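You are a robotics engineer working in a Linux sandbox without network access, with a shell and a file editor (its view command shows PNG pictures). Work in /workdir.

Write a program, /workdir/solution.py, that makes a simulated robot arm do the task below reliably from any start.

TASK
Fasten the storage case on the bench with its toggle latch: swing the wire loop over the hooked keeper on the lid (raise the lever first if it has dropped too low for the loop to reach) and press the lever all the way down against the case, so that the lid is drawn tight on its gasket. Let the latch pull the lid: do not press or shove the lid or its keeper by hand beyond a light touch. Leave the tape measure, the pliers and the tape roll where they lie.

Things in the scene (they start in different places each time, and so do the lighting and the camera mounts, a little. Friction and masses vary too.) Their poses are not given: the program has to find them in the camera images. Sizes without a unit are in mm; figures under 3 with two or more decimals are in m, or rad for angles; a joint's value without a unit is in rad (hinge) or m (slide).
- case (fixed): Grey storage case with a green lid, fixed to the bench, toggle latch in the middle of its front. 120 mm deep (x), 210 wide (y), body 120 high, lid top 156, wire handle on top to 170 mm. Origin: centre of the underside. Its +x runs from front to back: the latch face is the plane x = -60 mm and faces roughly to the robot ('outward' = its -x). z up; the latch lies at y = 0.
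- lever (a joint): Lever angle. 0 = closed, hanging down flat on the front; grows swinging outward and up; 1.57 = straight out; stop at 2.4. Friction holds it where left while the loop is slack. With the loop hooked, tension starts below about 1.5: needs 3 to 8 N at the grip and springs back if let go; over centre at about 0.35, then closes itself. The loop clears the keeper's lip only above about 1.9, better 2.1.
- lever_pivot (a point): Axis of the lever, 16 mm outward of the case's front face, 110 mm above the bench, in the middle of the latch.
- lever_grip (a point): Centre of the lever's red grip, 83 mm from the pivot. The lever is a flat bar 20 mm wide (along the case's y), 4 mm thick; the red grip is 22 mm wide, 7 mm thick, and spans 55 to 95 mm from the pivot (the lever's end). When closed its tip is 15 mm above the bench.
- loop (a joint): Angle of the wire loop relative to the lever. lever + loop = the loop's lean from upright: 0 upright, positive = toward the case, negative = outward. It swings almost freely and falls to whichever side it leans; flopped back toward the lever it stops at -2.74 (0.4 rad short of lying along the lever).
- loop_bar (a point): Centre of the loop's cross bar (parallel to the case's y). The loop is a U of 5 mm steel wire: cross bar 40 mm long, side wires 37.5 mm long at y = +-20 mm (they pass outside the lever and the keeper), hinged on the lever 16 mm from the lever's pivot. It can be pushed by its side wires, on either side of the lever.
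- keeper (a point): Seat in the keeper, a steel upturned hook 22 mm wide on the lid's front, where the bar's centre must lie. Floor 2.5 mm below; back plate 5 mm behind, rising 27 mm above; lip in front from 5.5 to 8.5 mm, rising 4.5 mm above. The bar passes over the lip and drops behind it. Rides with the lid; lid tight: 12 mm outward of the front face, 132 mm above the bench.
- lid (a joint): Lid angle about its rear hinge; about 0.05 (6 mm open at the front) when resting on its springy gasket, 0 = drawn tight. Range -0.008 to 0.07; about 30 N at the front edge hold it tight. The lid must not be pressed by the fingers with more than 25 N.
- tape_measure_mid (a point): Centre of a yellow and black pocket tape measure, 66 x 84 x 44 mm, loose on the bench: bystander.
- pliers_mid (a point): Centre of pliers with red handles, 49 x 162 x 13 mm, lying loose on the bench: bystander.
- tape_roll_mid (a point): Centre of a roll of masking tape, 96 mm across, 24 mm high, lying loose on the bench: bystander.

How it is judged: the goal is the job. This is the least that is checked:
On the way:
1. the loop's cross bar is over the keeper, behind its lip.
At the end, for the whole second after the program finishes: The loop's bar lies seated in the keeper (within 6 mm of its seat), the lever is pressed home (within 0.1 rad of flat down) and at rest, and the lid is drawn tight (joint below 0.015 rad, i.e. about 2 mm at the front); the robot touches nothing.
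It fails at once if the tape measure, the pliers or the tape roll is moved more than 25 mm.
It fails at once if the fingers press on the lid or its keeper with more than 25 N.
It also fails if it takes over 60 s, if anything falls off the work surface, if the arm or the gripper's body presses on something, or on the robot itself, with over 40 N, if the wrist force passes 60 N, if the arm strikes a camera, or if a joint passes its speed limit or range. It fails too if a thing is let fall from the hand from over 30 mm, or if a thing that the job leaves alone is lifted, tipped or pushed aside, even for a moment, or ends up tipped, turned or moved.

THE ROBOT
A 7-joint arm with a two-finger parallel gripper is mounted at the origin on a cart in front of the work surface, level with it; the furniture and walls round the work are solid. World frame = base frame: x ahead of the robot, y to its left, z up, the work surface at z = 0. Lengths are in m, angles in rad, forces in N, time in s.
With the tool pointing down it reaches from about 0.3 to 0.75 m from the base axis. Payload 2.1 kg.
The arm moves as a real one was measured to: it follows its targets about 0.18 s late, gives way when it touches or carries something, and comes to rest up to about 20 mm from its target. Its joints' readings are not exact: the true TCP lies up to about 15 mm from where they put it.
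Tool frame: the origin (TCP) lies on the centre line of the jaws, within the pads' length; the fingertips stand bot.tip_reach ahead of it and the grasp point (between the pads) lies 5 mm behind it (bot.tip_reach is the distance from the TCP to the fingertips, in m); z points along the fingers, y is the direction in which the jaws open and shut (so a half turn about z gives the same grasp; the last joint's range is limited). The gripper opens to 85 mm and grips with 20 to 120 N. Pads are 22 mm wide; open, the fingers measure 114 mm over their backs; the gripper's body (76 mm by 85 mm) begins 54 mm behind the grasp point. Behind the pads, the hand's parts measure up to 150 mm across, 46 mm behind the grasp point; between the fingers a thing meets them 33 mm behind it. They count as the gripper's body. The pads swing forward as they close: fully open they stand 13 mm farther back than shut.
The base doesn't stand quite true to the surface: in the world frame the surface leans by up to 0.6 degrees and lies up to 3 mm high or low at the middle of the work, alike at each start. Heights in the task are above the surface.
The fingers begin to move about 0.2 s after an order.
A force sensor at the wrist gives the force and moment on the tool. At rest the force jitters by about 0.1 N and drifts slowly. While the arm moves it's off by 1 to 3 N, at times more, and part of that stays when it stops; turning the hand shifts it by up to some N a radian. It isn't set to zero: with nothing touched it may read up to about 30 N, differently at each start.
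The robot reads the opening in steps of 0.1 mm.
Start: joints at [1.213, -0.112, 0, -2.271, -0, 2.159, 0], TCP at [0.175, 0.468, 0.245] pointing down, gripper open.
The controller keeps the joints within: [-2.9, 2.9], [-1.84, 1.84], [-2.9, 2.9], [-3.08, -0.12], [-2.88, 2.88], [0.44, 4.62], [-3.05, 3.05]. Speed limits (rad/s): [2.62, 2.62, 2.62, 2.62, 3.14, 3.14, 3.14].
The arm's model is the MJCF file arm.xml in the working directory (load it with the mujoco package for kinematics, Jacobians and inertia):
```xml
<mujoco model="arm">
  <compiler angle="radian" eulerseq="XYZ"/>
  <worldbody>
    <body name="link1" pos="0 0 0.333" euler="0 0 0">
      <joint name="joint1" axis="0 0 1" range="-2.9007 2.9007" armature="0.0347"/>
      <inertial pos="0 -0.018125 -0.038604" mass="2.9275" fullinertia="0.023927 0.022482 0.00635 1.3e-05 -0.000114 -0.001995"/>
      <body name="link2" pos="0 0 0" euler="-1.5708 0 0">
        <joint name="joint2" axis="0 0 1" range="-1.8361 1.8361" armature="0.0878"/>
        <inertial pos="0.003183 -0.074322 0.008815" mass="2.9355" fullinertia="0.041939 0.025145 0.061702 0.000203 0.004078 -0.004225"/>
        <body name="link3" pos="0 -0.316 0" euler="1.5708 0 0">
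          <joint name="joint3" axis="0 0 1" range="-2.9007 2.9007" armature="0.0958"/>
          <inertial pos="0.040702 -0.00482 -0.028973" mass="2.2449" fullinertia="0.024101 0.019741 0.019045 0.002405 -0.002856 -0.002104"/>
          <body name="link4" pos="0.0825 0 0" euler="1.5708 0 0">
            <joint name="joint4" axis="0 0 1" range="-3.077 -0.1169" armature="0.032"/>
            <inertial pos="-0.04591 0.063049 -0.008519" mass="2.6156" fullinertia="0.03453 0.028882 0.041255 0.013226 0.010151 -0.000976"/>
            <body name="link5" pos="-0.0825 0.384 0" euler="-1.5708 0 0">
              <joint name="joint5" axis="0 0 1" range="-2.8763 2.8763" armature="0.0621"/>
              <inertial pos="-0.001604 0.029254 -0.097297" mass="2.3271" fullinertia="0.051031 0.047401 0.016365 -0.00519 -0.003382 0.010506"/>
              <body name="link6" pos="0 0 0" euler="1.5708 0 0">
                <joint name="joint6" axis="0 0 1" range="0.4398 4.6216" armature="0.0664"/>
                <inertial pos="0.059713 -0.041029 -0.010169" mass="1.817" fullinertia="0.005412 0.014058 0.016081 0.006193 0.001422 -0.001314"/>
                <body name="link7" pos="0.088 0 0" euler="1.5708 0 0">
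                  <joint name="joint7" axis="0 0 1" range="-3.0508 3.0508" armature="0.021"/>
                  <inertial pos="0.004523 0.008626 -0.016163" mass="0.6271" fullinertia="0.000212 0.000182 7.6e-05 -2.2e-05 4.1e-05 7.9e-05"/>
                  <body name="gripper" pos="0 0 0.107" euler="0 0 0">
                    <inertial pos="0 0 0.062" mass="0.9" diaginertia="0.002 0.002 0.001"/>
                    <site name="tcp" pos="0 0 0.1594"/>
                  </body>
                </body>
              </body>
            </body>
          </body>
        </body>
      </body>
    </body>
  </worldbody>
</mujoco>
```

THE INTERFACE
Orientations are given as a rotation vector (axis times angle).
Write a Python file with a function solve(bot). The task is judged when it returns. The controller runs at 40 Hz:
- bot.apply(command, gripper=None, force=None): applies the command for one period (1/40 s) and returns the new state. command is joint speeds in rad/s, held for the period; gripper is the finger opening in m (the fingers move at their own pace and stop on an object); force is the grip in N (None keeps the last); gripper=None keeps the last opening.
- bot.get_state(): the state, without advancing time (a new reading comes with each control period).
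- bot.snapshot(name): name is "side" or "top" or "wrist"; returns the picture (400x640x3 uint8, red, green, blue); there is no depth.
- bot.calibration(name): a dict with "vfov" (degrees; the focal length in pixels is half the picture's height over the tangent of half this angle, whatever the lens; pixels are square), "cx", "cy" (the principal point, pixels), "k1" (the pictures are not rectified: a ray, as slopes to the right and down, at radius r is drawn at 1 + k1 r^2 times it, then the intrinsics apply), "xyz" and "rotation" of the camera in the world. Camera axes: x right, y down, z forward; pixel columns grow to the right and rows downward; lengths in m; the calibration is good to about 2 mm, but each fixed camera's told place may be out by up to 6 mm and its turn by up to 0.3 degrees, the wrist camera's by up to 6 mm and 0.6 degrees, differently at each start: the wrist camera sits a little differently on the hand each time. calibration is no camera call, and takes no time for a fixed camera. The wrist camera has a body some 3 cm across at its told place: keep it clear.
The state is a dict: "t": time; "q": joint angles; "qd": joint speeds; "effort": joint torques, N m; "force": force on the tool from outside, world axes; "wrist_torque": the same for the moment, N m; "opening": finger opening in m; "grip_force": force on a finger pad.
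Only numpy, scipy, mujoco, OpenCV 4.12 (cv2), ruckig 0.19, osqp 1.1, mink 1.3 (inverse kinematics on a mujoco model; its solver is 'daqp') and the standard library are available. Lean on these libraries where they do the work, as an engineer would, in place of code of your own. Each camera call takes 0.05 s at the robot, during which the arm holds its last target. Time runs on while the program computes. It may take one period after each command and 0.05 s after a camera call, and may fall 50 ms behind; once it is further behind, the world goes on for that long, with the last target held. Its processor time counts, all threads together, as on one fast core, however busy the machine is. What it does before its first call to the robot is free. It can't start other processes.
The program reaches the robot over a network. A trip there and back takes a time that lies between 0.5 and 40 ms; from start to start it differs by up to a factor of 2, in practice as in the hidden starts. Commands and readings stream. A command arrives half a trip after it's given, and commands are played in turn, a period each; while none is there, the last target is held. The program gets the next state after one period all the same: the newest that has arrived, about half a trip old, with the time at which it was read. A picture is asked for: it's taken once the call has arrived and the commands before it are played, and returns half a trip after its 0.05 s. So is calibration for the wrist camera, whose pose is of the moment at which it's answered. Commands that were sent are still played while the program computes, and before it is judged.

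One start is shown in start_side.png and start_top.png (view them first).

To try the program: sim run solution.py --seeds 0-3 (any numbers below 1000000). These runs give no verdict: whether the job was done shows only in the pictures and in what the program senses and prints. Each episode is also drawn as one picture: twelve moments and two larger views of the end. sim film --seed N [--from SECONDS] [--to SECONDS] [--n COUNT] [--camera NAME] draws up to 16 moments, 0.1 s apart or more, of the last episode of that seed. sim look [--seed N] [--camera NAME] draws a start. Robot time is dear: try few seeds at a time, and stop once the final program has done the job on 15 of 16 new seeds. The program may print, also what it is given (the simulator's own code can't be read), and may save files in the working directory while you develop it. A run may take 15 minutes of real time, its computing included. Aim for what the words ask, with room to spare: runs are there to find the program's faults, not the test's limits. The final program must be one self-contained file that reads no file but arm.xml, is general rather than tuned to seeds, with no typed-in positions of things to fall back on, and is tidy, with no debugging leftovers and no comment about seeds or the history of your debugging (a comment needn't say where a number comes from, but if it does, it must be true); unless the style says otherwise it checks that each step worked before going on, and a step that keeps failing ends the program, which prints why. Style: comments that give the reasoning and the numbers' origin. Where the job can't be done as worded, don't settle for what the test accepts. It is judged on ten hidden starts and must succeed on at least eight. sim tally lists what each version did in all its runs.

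View /workdir/start_side.png

View /workdir/start_top.png

```bash
cd /workdir; ls -la; sim --help; sim run --help; sim film --help; sim look --help; nproc; python -V
```

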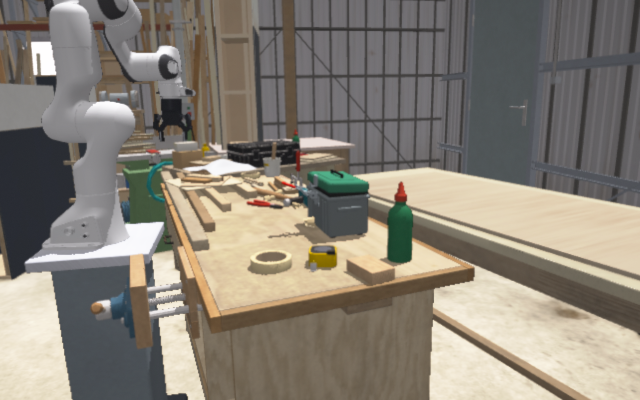

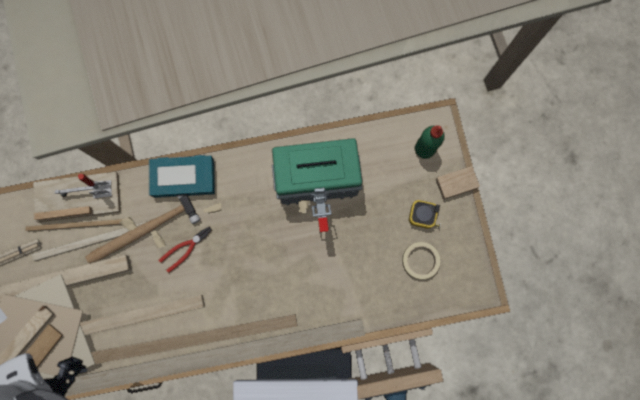

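```text
total 652
drwxr-xr-x  3 agent agent   4096 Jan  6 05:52 .
drwxr-xr-x 23 root  root    4096 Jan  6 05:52 ..
-rw-r--r--  1 agent agent   2521 Jan  1  1970 arm.xml
drwxr-xr-x  2 agent agent   4096 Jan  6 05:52 pics
-rw-r--r--  1 agent agent 303730 Jan  1  1970 start_side.png
-rw-r--r--  1 agent agent 340308 Jan  1  1970 start_top.png
usage: sim [-h] {run,look,film,tally} ...

positional arguments:
  {run,look,film,tally}

options:
  -h, --help            show this help message and exit
usage: sim run [-h] [--seeds SEEDS] [--film] program

positional arguments:
  program

options:
  -h, --help     show this help message and exit
  --seeds SEEDS
  --film
usage: sim film [-h] [--seed SEED] [--from START] [--to STOP] [--n N]
                [--camera CAMERA]

options:
  -h, --help       show this help message and exit
  --seed SEED
  --from START
  --to STOP
  --n N
  --camera CAMERA
usage: sim look [-h] [--seed SEED] [--camera CAMERA]

options:
  -h, --help       show this help message and exit
  --seed SEED
  --camera CAMERA
4
Python 3.13.15
```

```bash
cd /workdir; for s in 0 1 2 3 4 5; do sim look --seed $s --camera top; done; sim look --seed 0 --camera wrist; sim look --seed 0; ls pics; sim tally
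```

```text
picture: /workdir/pics/look_1.png
picture: /workdir/pics/look_2.png
picture: /workdir/pics/look_3.png
picture: /workdir/pics/look_4.png
picture: /workdir/pics/look_5.png
picture: /workdir/pics/look_6.png
picture: /workdir/pics/look_7.png
picture: /workdir/pics/look_8.png
look_1.png
look_2.png
look_3.png
look_4.png
look_5.png
look_6.png
look_7.png
look_8.png
no runs yet
```

```bash
cd /workdir; python -c "
import cv2,numpy as np
im=[cv2.imread(f'pics/look_{i}.png') for i in range(1,9)]
print([i.shape for i in im])
cv2.imwrite('m.png',np.vstack([np.hstack(im[0:2]),np.hstack(im[2:4]),np.hstack(im[4:6])]))
"
```

View /workdir/m.png

View /workdir/pics/look_7.png

```text
[(400, 640, 3), (400, 640, 3), (400, 640, 3), (400, 640, 3), (400, 640, 3), (400, 640, 3), (400, 640, 3), (400, 640, 3)]
```

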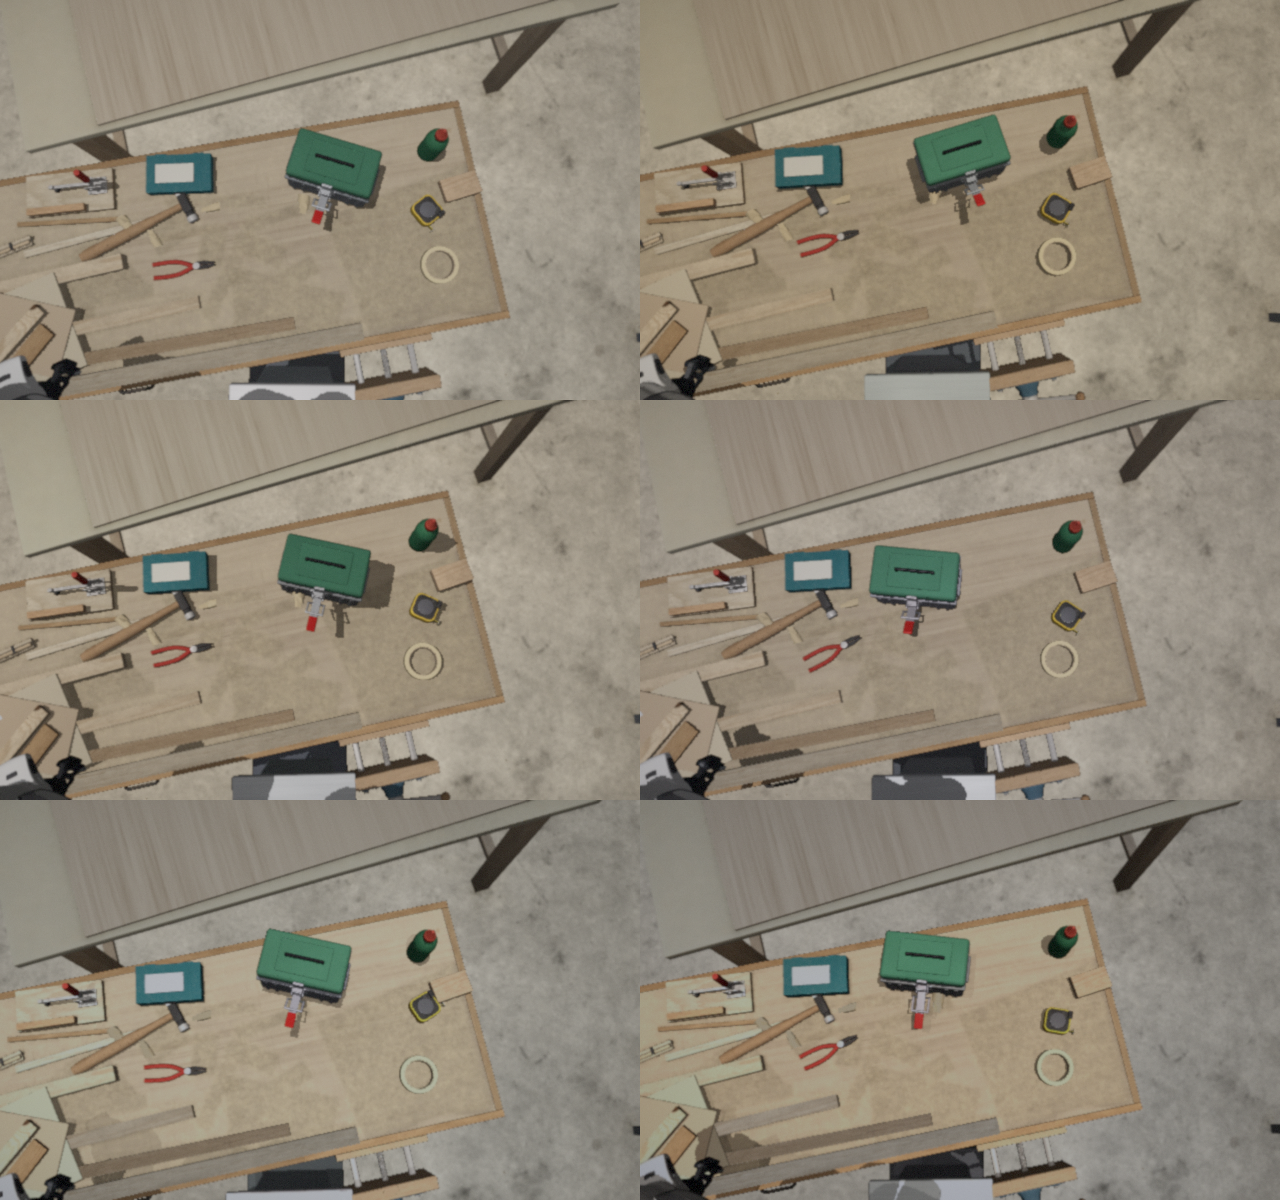

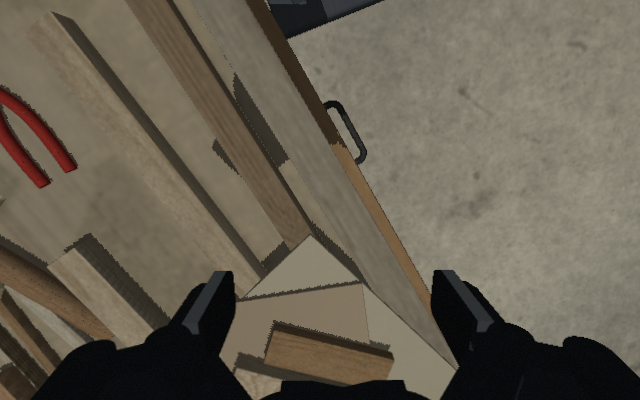

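```bash
cd /workdir; mkdir -p dev; cat > dev/e0.py <<'E'
import numpy as np, pickle, mujoco
from scipy.spatial.transform import Rotation as Ro
def solve(bot):
    np.set_printoptions(precision=4,suppress=True)
    s=bot.get_state(); print(s, bot.tip_reach, [a for a in dir(bot) if a[0]!='_'])
    m=mujoco.MjModel.from_xml_path('arm.xml'); d=mujoco.MjData(m); d.qpos[:]=s['q']; mujoco.mj_kinematics(m,d)
    p=d.site_xpos[0]; R=d.site_xmat[0].reshape(3,3); print(p,R)
    out={}
    for n in ('top','side','wrist'):
        c=bot.calibration(n); print(n,c); out[n]=(c,bot.snapshot(n))
    print(R.T@(np.array(c['xyz'])-p)); print(R.T@Ro.from_rotvec(c['rotation']).as_matrix())
    pickle.dump(out,open('dev/e0.pk','wb'))
E
sim run dev/e0.py --seeds 0
```

```text
seed 0: ran (1.49 s)
  peaks (forces smoothed over 0.04 s; joint_speed as a share of its limit): {'wrist_N': 0.06, 'joint_speed': 0.0}
  printed:
    {'t': 0.0, 'q': array([ 1.213 , -0.1049,  0.    , -2.2705, -0.    ,  2.1593,  0.    ]), 'qd': array([-0.0033, -0.0014, -0.0029, -0.0004,  0.0014,  0.0049,  0.0009]), 'effort': array([  0.1707, -27.9027,   0.0898,  23.3462,   0.6612,   2.5346,
            -0.0138]), 'force': array([  5.0025,   9.7778, -16.3882]), 'wrist_torque': array([ 0.2487, -0.3121, -0.1126]), 'grip_force': 0.0, 'opening': 0.08540400000000001} 0.014 ['Unreachable', 'apply', 'calibration', 'get_state', 'snapshot', 'tip_reach']
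    [0.1749 0.4679 0.2421] [[ 0.3502  0.9367 -0.0022]
     [ 0.9366 -0.3502 -0.006 ]
     [-0.0064 -0.     -1.    ]]
    top {'vfov': 41.24738406249522, 'cx': 308.6147212275441, 'cy': 201.47111422341413, 'k1': -0.02019331137203252, 'xyz': array([ 0.3762, -0.0347,  1.4002]), 'rotation': array([-2.1349,  2.1287, -0.1902])}
    side {'vfov': 47.7407455298303, 'cx': 313.85378495257805, 'cy': 199.92703463679868, 'k1': -0.02460494595646908, 'xyz': array([ 0.3633, -1.3282,  0.3708]), 'rotation': array([-1.7653,  0.1698, -0.1152])}
    wrist {'vfov': 62.01930789923786, 'cx': 322.560165719983, 'cy': 202.08775043029658, 'k1': 0.021254216246364827, 'xyz': array([0.1503, 0.3975, 0.3714]), 'rotation': array([0.5453, 3.009 , 0.4437])}
    [-0.0754  0.0016 -0.1288]
    [[ 0.0007  0.9556  0.2947]
     [-1.      0.0008 -0.0002]
     [-0.0004 -0.2947  0.9556]]
1 run
```

```bash
cd /workdir; cat > dev/a0.py <<'E'
import numpy as np,pickle,cv2,mujoco,mink
from scipy.spatial.transform import Rotation as Ro
np.set_printoptions(precision=3,suppress=True)
c=pickle.load(open('dev/e0.pk','rb'))['top'][0]
f=200/np.tan(np.radians(c['vfov']/2));K=np.array([[f,0,c['cx']],[0,f,c['cy']],[0,0,1]]);R=Ro.from_rotvec(c['rotation']).as_matrix()
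for i in range(1,7):
    im=cv2.imread(f'pics/look_{i}.png');h=cv2.cvtColor(im,cv2.COLOR_BGR2HSV)
    m=cv2.inRange(h,(60,70,35),(88,255,255));cs,_=cv2.findContours(m,0,1)
    k=max(cs,key=cv2.contourArea).astype(float)
    n=cv2.undistortPoints(k,K,np.array([c['k1'],0,0,0]))[:,0];r=np.c_[n,np.ones(len(n))]@R.T
    p=c['xyz']+r*((.156-c['xyz'][2])/r[:,2:]);print(cv2.minAreaRect((p[:,:2]*1000).astype(np.float32)))
m=mujoco.MjModel.from_xml_path('arm.xml')
for x in (.42,.47,.52):
 for yaw in (-.35,0,.35):
  for tilt,z in ((0,.15),(30,.03),(45,.03),(55,.06)):
    cf=mink.Configuration(m,np.array([0,0,0,-2.3,0,2.3,0.]));t=mink.FrameTask('tcp','site',1,1,lm_damping=1e-3);po=mink.PostureTask(m,1e-2);po.set_target(cf.q)
    Rt=Ro.from_euler('z',yaw).as_matrix()@Ro.from_euler('y',-np.radians(tilt)).as_matrix()@np.diag([1,-1,-1.])
    t.set_target(mink.SE3.from_rotation_and_translation(mink.SO3.from_matrix(Rt),np.array([x,-.04,z])))
    for _ in range(100): cf.integrate_inplace(mink.solve_ik(cf,[t,po],1,'daqp',1e-4),1)
    print(x,yaw,tilt,cf.q,np.linalg.norm(t.compute_error(cf)).round(4))
E
python dev/a0.py
```

```text
((689.2355346679688, -99.28870391845703), (209.81143188476562, 120.74088287353516), 73.16109466552734)
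((723.0217895507812, -69.3932113647461), (121.37106323242188, 211.08412170410156), 17.925819396972656)
((684.0516357421875, -76.64288330078125), (206.03594970703125, 117.80150604248047), 77.8963394165039)
((664.19091796875, 42.73890686035156), (206.2893524169922, 118.81858825683594), 84.66188049316406)
((694.9281005859375, -27.25969696044922), (208.38693237304688, 119.6714096069336), 77.34967803955078)
((701.437744140625, 19.410499572753906), (203.9754180908203, 117.46975708007812), 83.62669372558594)
0.42 -0.35 0 [-0.076 -0.179 -0.019 -2.626 -0.005  2.447  0.259] 0.0002
0.42 -0.35 30 [ 0.171  0.317 -0.061 -2.921  0.372  3.745  0.106] 0.0007
0.42 -0.35 45 [ 0.214  0.607 -0.051 -2.916  0.378  4.258  0.234] 0.0011
0.42 -0.35 55 [ 0.27   0.692 -0.065 -2.922  0.442  4.496  0.287] 0.0012
0.42 0 0 [-0.043 -0.179 -0.054 -2.626 -0.015  2.447 -0.084] 0.0002
0.42 0 30 [-0.15   0.313 -0.026 -2.941 -0.159  3.778 -0.02 ] 0.0008
0.42 0 45 [-0.166  0.62  -0.023 -2.93  -0.151  4.332 -0.065] 0.0012
0.42 0 55 [-0.183  0.714 -0.018 -2.932 -0.168  4.599 -0.085] 0.0013
0.42 0.35 0 [-0.009 -0.18  -0.088 -2.626 -0.025  2.447 -0.427] 0.0002
0.42 0.35 30 [-0.478  0.334  0.034 -2.858 -0.725  3.693 -0.083] 0.0006
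0.42 0.35 45 [ 1.597 -0.94  -2.149 -2.956  0.001  3.884 -1.273] 0.0025
0.42 0.35 55 [ 1.416 -1.079 -2.174 -3.001 -0.21   3.905 -1.352] 0.0025
0.47 -0.35 0 [-0.049 -0.041 -0.036 -2.467 -0.002  2.426  0.267] 0.0001
0.47 -0.35 30 [ 0.221  0.358 -0.117 -2.778  0.401  3.641  0.069] 0.0006
0.47 -0.35 45 [ 0.22   0.589 -0.07  -2.794  0.392  4.126  0.18 ] 0.0009
0.47 -0.35 55 [ 0.261  0.656 -0.078 -2.807  0.44   4.362  0.217] 0.001
0.47 0 0 [-0.041 -0.041 -0.044 -2.467 -0.003  2.426 -0.083] 0.0001
0.47 0 30 [-0.151  0.348 -0.    -2.804 -0.149  3.674 -0.003] 0.0007
0.47 0 45 [-0.146  0.593 -0.014 -2.816 -0.135  4.192 -0.039] 0.001
0.47 0 55 [-0.157  0.666 -0.013 -2.827 -0.146  4.45  -0.052] 0.0011
0.47 0.35 0 [-0.033 -0.041 -0.052 -2.467 -0.003  2.426 -0.432] 0.0002
0.47 0.35 30 [ 1.941 -0.542 -2.129 -2.774  0.328  3.527 -1.04 ] 0.0027
0.47 0.35 45 [-0.503  0.588  0.049 -2.737 -0.681  4.043 -0.193] 0.0007
0.47 0.35 55 [-0.549  0.647  0.049 -2.747 -0.737  4.257 -0.233] 0.0008
0.52 -0.35 0 [-0.026  0.091 -0.051 -2.298  0.007  2.389  0.268] 0.0001
0.52 -0.35 30 [ 0.289  0.416 -0.196 -2.63   0.406  3.539  0.064] 0.0005
0.52 -0.35 45 [ 0.235  0.599 -0.097 -2.66   0.41   4.007  0.136] 0.0007
0.52 -0.35 55 [ 0.262  0.652 -0.095 -2.679  0.447  4.239  0.162] 0.0008
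0.52 0 0 [-0.043  0.091 -0.034 -2.298  0.004  2.389 -0.08 ] 0.0001
0.52 0 30 [-0.157  0.397  0.027 -2.659 -0.135  3.578  0.002] 0.0006
0.52 0 45 [-0.135  0.594 -0.004 -2.689 -0.125  4.068 -0.021] 0.0008
0.52 0 55 [-0.14   0.652 -0.006 -2.708 -0.13   4.318 -0.03 ] 0.0009
0.52 0.35 0 [-0.059  0.091 -0.018 -2.298  0.002  2.389 -0.428] 0.0001
0.52 0.35 30 [-0.676  0.453  0.344 -2.585 -0.645  3.473 -0.086] 0.0007
0.52 0.35 45 [-0.504  0.61   0.101 -2.603 -0.682  3.939 -0.124] 0.0006
0.52 0.35 55 [-0.525  0.657  0.084 -2.618 -0.72   4.16  -0.153] 0.0007
```

```bash
cd /workdir; cat > dev/e1.py <<'E'
import numpy as np,pickle,cv2,mujoco,mink,time
from scipy.spatial.transform import Rotation as Ro
np.set_printoptions(precision=4,suppress=True)
DT=.025
def solve(bot):
    m=mujoco.MjModel.from_xml_path('arm.xml');d=mujoco.MjData(m)
    def fk(q):
        d.qpos[:]=q;mujoco.mj_kinematics(m,d);return d.site_xpos[0].copy(),d.site_xmat[0].reshape(3,3).copy()
    s=bot.get_state(); log=[];pics=[]
    c=bot.calibration('top');im=bot.snapshot('top')
    f=200/np.tan(np.radians(c['vfov']/2));K=np.array([[f,0,c['cx']],[0,f,c['cy']],[0,0,1]]);R=Ro.from_rotvec(c['rotation']).as_matrix()
    h=cv2.cvtColor(im,cv2.COLOR_RGB2HSV)
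    cs,_=cv2.findContours(cv2.inRange(h,(60,70,35),(88,255,255)),0,1)
    k=max(cs,key=cv2.contourArea).astype(float)
    n=cv2.undistortPoints(k,K,np.array([c['k1'],0,0,0]))[:,0];r=np.c_[n,np.ones(len(n))]@R.T
    p=c['xyz']+r*((.156-c['xyz'][2])/r[:,2:]);(cx,cy),_,a=cv2.minAreaRect((p[:,:2]*1000).astype(np.float32))
    yaw=np.radians((a+45)%90-45);Rc=Ro.from_euler('z',yaw).as_matrix();O=np.array([cx,cy,0])/1000+Rc@[-.06,0,0]
    print(O,yaw)
    top=(c,im,bot.calibration('side'),bot.snapshot('side'))
    cf=mink.Configuration(m,s['q'].copy());t=mink.FrameTask('tcp','site',1,1,lm_damping=1e-3);po=mink.PostureTask(m,3e-3);po.set_target(np.array([0,.3,0,-2.3,0,3,0.]))
    S=dict(qc=s['q'].copy(),s=s)
    def ik(p,R,n=2):
        t.set_target(mink.SE3.from_rotation_and_translation(mink.SO3.from_matrix(R),p))
        for _ in range(n): cf.integrate_inplace(mink.solve_ik(cf,[t,po],1,'daqp',1e-4),1)
        return cf.q.copy()
    def step(q,g=None):
        S['s']=bot.apply((q-S['qc'])/DT,g);S['qc']=q.copy();log.append(dict(S['s'],qc=q.copy()))
    def move(u,y,z,tilt,T,g=None,hold=.8,dyaw=0):
        p1=O+Rc@[-u,y,z];R1=Rc@Ro.from_euler('z',dyaw).as_matrix()@Ro.from_euler('y',-np.radians(tilt)).as_matrix()@np.diag([1,-1,-1.])
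        p0,R0=fk(S['qc']);w=Ro.from_matrix(R1@R0.T).as_rotvec();N=int(T/DT)
        for i in range(1,N+1):
            x=i/N;x=x**3*(10-15*x+6*x*x)
            step(ik(p0+x*(p1-p0),Ro.from_rotvec(x*w).as_matrix()@R0),g)
        for i in range(int(hold/DT)): step(S['qc'])
        im=bot.snapshot('wrist');c=bot.calibration('wrist');step(S['qc']);p,R=fk(S['s']['q'])
        print('err',(p-p1)*1000,'cam',R.T@(c['xyz']-p)*1000,Ro.from_matrix(R.T@Ro.from_rotvec(c['rotation']).as_matrix()).as_rotvec(),S['s']['force'])
        pics.append((im,c,S['s']))
    move(.12,0,.26,10,3)
    move(.10,0,.21,20,1.2,g=0.)
    move(.10,.05,.21,20,1.2,g=0.034,dyaw=-.4)
    move(.10,-.05,.21,20,1.5,g=0.085,dyaw=.4)
    move(.15,0,.15,50,1.5,g=0.05)
    move(.15,0,.20,45,1.5,g=0.0)
    move(.05,0,.20,0,1.5,g=0.034)
    move(.06,0,.20,0,1,g=0.034)
    move(.06,0.005,.20,0,1,g=0.034)
    pickle.dump((log,pics,top,O,yaw),open(f'dev/e1_{int(cx)}.pk','wb'))
E
sim run dev/e1.py --seeds 0-1; cat > dev/v1.py <<'E'
import pickle,sys,cv2,numpy as np
log,pics,top,O,yaw=pickle.load(open(sys.argv[1],'rb'))
im=[p[0][...,::-1] for p in pics][:8]
cv2.imwrite(sys.argv[2],np.vstack([np.hstack(im[i:i+2]) for i in range(0,8,2)]))
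E
ls dev
```

```text
seed 0: ran (22.87 s)
  peaks (forces smoothed over 0.04 s; joint_speed as a share of its limit): {'wrist_N': 4.99, 'joint_speed': 0.89}
  printed:
    [ 0.632  -0.0818  0.    ] -0.29389434051818486
    err [-6.0337  9.0454 -2.2815] cam [ -75.4234    1.5639 -128.8479] [-0.2345  0.235  -1.5572] [  7.7834   5.9571 -15.8515]
    err [ 0.088   5.5734 -0.2636] cam [ -75.4365    1.5146 -128.8497] [-0.2344  0.235  -1.5573] [  7.8278   6.1024 -15.0137]
    err [-4.0536  6.349  -1.7286] cam [ -75.4376    1.5473 -128.8542] [-0.2345  0.235  -1.5574] [  7.5879   4.6764 -15.1718]
    err [ 7.7874  0.4708 -4.902 ] cam [ -75.4151    1.5423 -128.8588] [-0.2345  0.235  -1.5573] [  7.5243   7.1234 -15.0408]
    err [-2.0228  0.6563 -2.1946] cam [ -75.4336    1.5416 -128.8496] [-0.2345  0.235  -1.5572] [  7.019    6.2279 -13.4125]
    err [-1.4985  2.6645 -5.5176] cam [ -75.4255    1.5525 -128.8465] [-0.2345  0.2349 -1.5572] [  7.0032   6.1578 -14.0522]
    err [  75.1173 -121.9683   52.0481] cam [ -75.4216    1.544  -128.8736] [-0.2344  0.235  -1.5572] [  6.4615   4.4397 -14.103 ]
    err [  81.9962 -118.188    44.3091] cam [ -75.4347    1.5274 -128.8826] [-0.2344  0.235  -1.5573] [  6.736    4.8225 -13.9593]
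    err [  80.9461 -121.1885   44.4728] cam [ -75.4323    1.5392 -128.87  ] [-0.2344  0.235  -1.5573] [  7.126    4.8724 -13.9324]
seed 1: ran (22.81 s)
  peaks (forces smoothed over 0.04 s; joint_speed as a share of its limit): {'wrist_N': 1.15, 'joint_speed': 0.8}
  printed:
    [ 0.6308 -0.1059  0.    ] 0.2898426738147656
    err [-4.6507  5.5973 -2.7911] cam [ -75.4391    1.5461 -128.8284] [-0.2344  0.235  -1.5573] [-0.9824 -9.29   -4.6696]
    err [-0.877   1.5103 -0.3898] cam [ -75.4348    1.5379 -128.8465] [-0.2345  0.235  -1.5572] [-1.2339 -9.6942 -4.5626]
    err [ 5.5007  5.3764 -5.0088] cam [ -75.4026    1.5218 -128.8592] [-0.2345  0.235  -1.5573] [-1.8748 -9.1741 -4.7503]
    err [-3.1251  3.433  -2.1233] cam [ -75.4386    1.5441 -128.8447] [-0.2345  0.235  -1.5573] [  0.0355 -10.1594  -5.0289]
    err [ 3.7451  1.7152 -7.7173] cam [ -75.4395    1.5396 -128.8516] [-0.2345  0.235  -1.5572] [-1.4506 -9.9586 -5.7365]
    err [ 5.7174  2.4868 -6.235 ] cam [ -75.449     1.5236 -128.8379] [-0.2344  0.235  -1.5572] [-1.2537 -9.6593 -5.9074]
    err [-0.0563  6.1303 -2.7126] cam [ -75.4332    1.5621 -128.8605] [-0.2345  0.235  -1.5572] [-0.6122 -9.5618 -4.4345]
    err [ 8.0295  5.1006 -2.9472] cam [ -75.43      1.55   -128.8232] [-0.2344  0.235  -1.5572] [-0.4687 -9.5827 -4.1887]
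    err [ 9.0544  2.2005 -3.7296] cam [ -75.4282    1.5448 -128.8577] [-0.2345  0.235  -1.5572] [-0.662  -9.8023 -4.0323]
seed 0 drawn, picture: /workdir/pics/film_3_0.png
seed 1 drawn, picture: /workdir/pics/film_3_1.png
2 run
a0.py
e0.pk
e0.py
e1.py
e1_688.pk
e1_689.pk
v1.py
```

```bash
cd /workdir; python dev/v1.py dev/e1_689.pk a.png; python dev/v1.py dev/e1_688.pk b.png; python - <<'E'
import pickle,numpy as np
np.set_printoptions(precision=3,suppress=True,linewidth=150)
for f in ('689','688'):
  log=pickle.load(open(f'dev/e1_{f}.pk','rb'))[0]
  for l in log[::25]: print(round(l['t'],3),l['qc'],(l['q']-l['qc'])*1000//1)
E
```

View /workdir/a.png

View /workdir/b.png

```text
0.15 [ 1.116 -0.105  0.095 -2.271  0.012  2.159 -0.009] [ 96.   0. -95.  -1. -12.   0.   8.]
0.775 [ 0.613 -0.214  0.512 -2.357  0.115  2.172 -0.054] [104.  93. -51.  78. -46. -13.  29.]
1.4 [ 0.471 -0.448  0.295 -2.588  0.111  2.209  0.008] [119. 118.  27. 105.  -2. -28. -34.]
2.025 [ 0.11  -0.406  0.108 -2.572  0.001  2.295  0.11 ] [150. -41.  -3. -30.  47. -37. -78.]
2.65 [-0.061 -0.211  0.013 -2.39  -0.049  2.344  0.23 ] [ 74. -78. -26. -81.  30.   0. -68.]
3.275 [-0.072 -0.179 -0.006 -2.357 -0.054  2.347  0.251] [ 53. -17. -45. -23.  24.   4. -31.]
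3.9 [-0.072 -0.179 -0.006 -2.357 -0.054  2.347  0.251] [ 53. -17. -45. -23.  24.   4. -30.]
4.6 [-0.082 -0.16   0.002 -2.436 -0.094  2.527  0.284] [  63.  -21.  -53.   46.   47. -112.  -49.]
5.225 [-0.102 -0.117  0.012 -2.508 -0.17   2.728  0.349] [ 70.  -1. -63.   7.  30. -21. -38.]
5.85 [-0.102 -0.117  0.012 -2.508 -0.17   2.728  0.349] [ 69.   1. -62.   4.  27. -11. -35.]
6.55 [-0.108 -0.103  0.055 -2.481 -0.266  2.694  0.579] [  71.  -14.  -92.  -22.   87.   23. -190.]
7.175 [-0.036 -0.049  0.082 -2.385 -0.423  2.558  1.068] [ 28. -32. -41. -51.  35.  53. -99.]
7.8 [-0.031 -0.048  0.078 -2.384 -0.424  2.557  1.071] [ 39. -15. -37. -28.  24.  30. -32.]
8.5 [-0.039 -0.061  0.065 -2.407 -0.404  2.588  0.983] [ 47.  -2. -26.  -5.   3.  -1.  56.]
9.125 [-0.062 -0.132 -0.084 -2.53   0.01   2.747 -0.052] [  34.   53.   26.   53. -173.  -26.  399.]
9.75 [-0.026 -0.137 -0.184 -2.522  0.199  2.713 -0.486] [ 33.  28. -30.  12. -23.  25.  44.]
10.375 [-0.026 -0.137 -0.184 -2.522  0.199  2.713 -0.486] [ 39.  28. -32.  12. -21.  25.  33.]
11.075 [ 0.015 -0.16  -0.179 -2.657  0.213  2.949 -0.395] [   7.   45.  -37.  118.  -21. -164.  -58.]
11.7 [ 0.043  0.086  0.074 -2.9    0.453  3.821 -0.114] [ -61. -133.  -32.   22. -103. -243.  -81.]
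12.325 [ 0.143  0.167  0.027 -2.903  0.496  3.952 -0.05 ] [ 33.  -2. -35.  -7. -15.  -8. -15.]
13.017 [ 0.145  0.166  0.024 -2.903  0.495  3.952 -0.05 ] [ 31.  -2. -35.  -7. -15.  -7. -15.]
13.642 [ 0.143  0.045  0.05  -2.902  0.595  3.813 -0.149] [ 48. 101. -66.  -5. -80. 110.  82.]
14.267 [ 0.026 -0.1    0.216 -2.861  0.851  3.619 -0.382] [ 114.   52. -117.  -16.  -72.   69.   85.]
14.892 [ 0.002 -0.105  0.241 -2.859  0.86   3.611 -0.388] [ 71.  22. -65. -10. -27.  35.  42.]
15.592 [-0.023 -0.107  0.268 -2.831  0.928  3.572 -0.455] [ 91.  25. -89. -38. -93.  73. 107.]
16.217 [-0.924  0.64   1.211 -1.835  2.218  4.096 -2.197] [ 643. -575. -788. -420. -350. -450.  811.]
16.842 [-0.64   1.083  1.203 -1.136  2.167  4.622 -2.472] [ 153. -118. -235. -241. -736.  -34.  965.]
17.467 [-0.64   1.083  1.203 -1.136  2.167  4.622 -2.472] [ 213.  -67. -299.  -48. -676.   -9.  863.]
18.167 [-0.66   1.085  1.228 -1.169  2.151  4.622 -2.452] [ 233.  -69. -324.  -15. -659.   -9.  842.]
18.792 [-0.696  1.089  1.272 -1.229  2.125  4.622 -2.414] [ 245.  -69. -332.   16. -633.   -9.  804.]
19.417 [-0.696  1.089  1.272 -1.229  2.125  4.622 -2.414] [ 242.  -69. -327.   10. -633.   -9.  804.]
20.117 [-0.691  1.089  1.27  -1.227  2.126  4.622 -2.412] [ 236.  -69. -325.    6. -634.   -9.  802.]
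20.742 [-0.682  1.088  1.266 -1.221  2.128  4.622 -2.41 ] [ 228.  -68. -318.    0. -637.   -9.  801.]
21.367 [-0.682  1.088  1.266 -1.221  2.128  4.622 -2.41 ] [ 228.  -68. -317.    0. -637.   -9.  801.]
0.142 [ 1.116 -0.105  0.095 -2.271  0.012  2.159 -0.009] [ 96.   0. -95.   0. -12.   0.   9.]
0.767 [ 0.622 -0.234  0.496 -2.378  0.128  2.174 -0.113] [ 98. 107. -41.  92. -52. -15.  62.]
1.392 [ 0.501 -0.522  0.193 -2.658  0.11   2.202 -0.271] [119. 138.  61. 121.  11. -25.  81.]
2.017 [ 0.129 -0.433 -0.104 -2.593  0.005  2.283 -0.503] [149. -82.  28. -69.  23. -31.  70.]
2.642 [-0.057 -0.164 -0.206 -2.33   0.077  2.311 -0.63 ] [  92. -100.  -38. -104.  -43.    8.   46.]
3.267 [-0.097 -0.122 -0.198 -2.284  0.098  2.308 -0.646] [ 66. -18. -56. -26. -21.  12.  29.]
3.892 [-0.097 -0.122 -0.198 -2.284  0.098  2.308 -0.646] [ 66. -18. -56. -25. -21.  11.  29.]
4.583 [-0.088 -0.102 -0.208 -2.355  0.193  2.463 -0.725] [ 56. -23. -46.  39. -74. -97.  77.]
5.208 [-0.083 -0.062 -0.202 -2.416  0.358  2.623 -0.864] [ 51.  -2. -52.   7. -31. -21.  36.]
5.833 [-0.083 -0.062 -0.202 -2.416  0.358  2.623 -0.864] [ 51.   0. -51.   5. -23. -14.  29.]
6.525 [-0.068 -0.093 -0.18  -2.465  0.281  2.677 -0.658] [  37.   31.  -66.   48.   54.  -52. -160.]
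7.15 [-0.078 -0.151 -0.092 -2.551  0.02   2.748 -0.081] [  66.   39.  -69.   35.   58.  -12. -117.]
7.775 [-0.077 -0.152 -0.092 -2.551  0.018  2.749 -0.076] [ 66.  25. -57.  20.  27.  -7. -34.]
8.467 [-0.06  -0.142 -0.125 -2.539  0.072  2.743 -0.196] [ 49.  16. -25.   8. -27.  -1.  85.]
9.092 [-0.128 -0.002 -0.22  -2.32   0.442  2.513 -1.163] [ 115.  -92.  -49. -135.  -90.  131.  306.]
9.717 [-0.282  0.076 -0.131 -2.199  0.473  2.38  -1.431] [ 83. -22. -75. -36. -17.  33.  37.]
10.342 [-0.282  0.076 -0.131 -2.199  0.473  2.38  -1.431] [ 72. -15. -60. -29. -17.  31.  28.]
11.033 [-0.265  0.025 -0.146 -2.331  0.679  2.509 -1.547] [  48.   36.  -41.   94. -155.  -89.  111.]
11.658 [-0.181 -0.041 -0.22  -2.587  1.714  2.639 -2.295] [  43.   48.  -27.   79. -260.   10.  213.]
12.283 [-0.21  -0.042 -0.204 -2.618  1.863  2.604 -2.414] [ 67.  30. -51.  20. -19.  19.  31.]
12.975 [-0.211 -0.042 -0.203 -2.618  1.862  2.604 -2.413] [ 68.  28. -52.  20. -18.  18.  30.]
13.6 [-0.195 -0.103 -0.194 -2.623  1.739  2.665 -2.269] [  52.   69.  -60.   25.   88.  -40. -103.]
14.225 [-0.094 -0.188 -0.266 -2.634  1.508  2.74  -2.024] [  1.  49.  -3.  26.  69. -27. -78.]
14.85 [-0.072 -0.192 -0.286 -2.635  1.497  2.745 -2.015] [ 34.  31. -33.  18.  31. -16. -40.]
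15.542 [-0.056 -0.187 -0.29  -2.628  1.451  2.76  -1.962] [ 21.  26. -32.  11.  74. -30. -89.]
16.167 [-0.081 -0.001 -0.188 -2.354  0.297  2.586 -0.794] [ 115. -134. -127. -192.  333.  172. -359.]
16.792 [-0.149  0.214 -0.057 -1.983  0.015  2.196 -0.503] [ 82. -50. -77. -80.  38.  69. -43.]
17.417 [-0.15   0.214 -0.056 -1.983  0.015  2.196 -0.503] [ 69. -11. -65. -29.  25.  34. -30.]
18.108 [-0.154  0.206 -0.054 -1.994  0.014  2.2   -0.505] [ 70.  -3. -64. -18.  25.  31. -29.]
18.733 [-0.153  0.189 -0.06  -2.018  0.014  2.206 -0.511] [ 63.  14. -58.   6.  24.  22. -23.]
19.358 [-0.153  0.189 -0.06  -2.018  0.014  2.206 -0.511] [ 63.  14. -58.   6.  24.  21. -23.]
20.05 [-0.151  0.186 -0.06  -2.021  0.014  2.207 -0.508] [ 61.  16. -58.  10.  24.  20. -26.]
20.675 [-0.147  0.182 -0.059 -2.027  0.013  2.209 -0.503] [ 57.  20. -56.  14.  25.  18. -31.]
21.3 [-0.147  0.182 -0.059 -2.027  0.013  2.209 -0.503] [ 57.  20. -56.  14.  25.  18. -31.]
```

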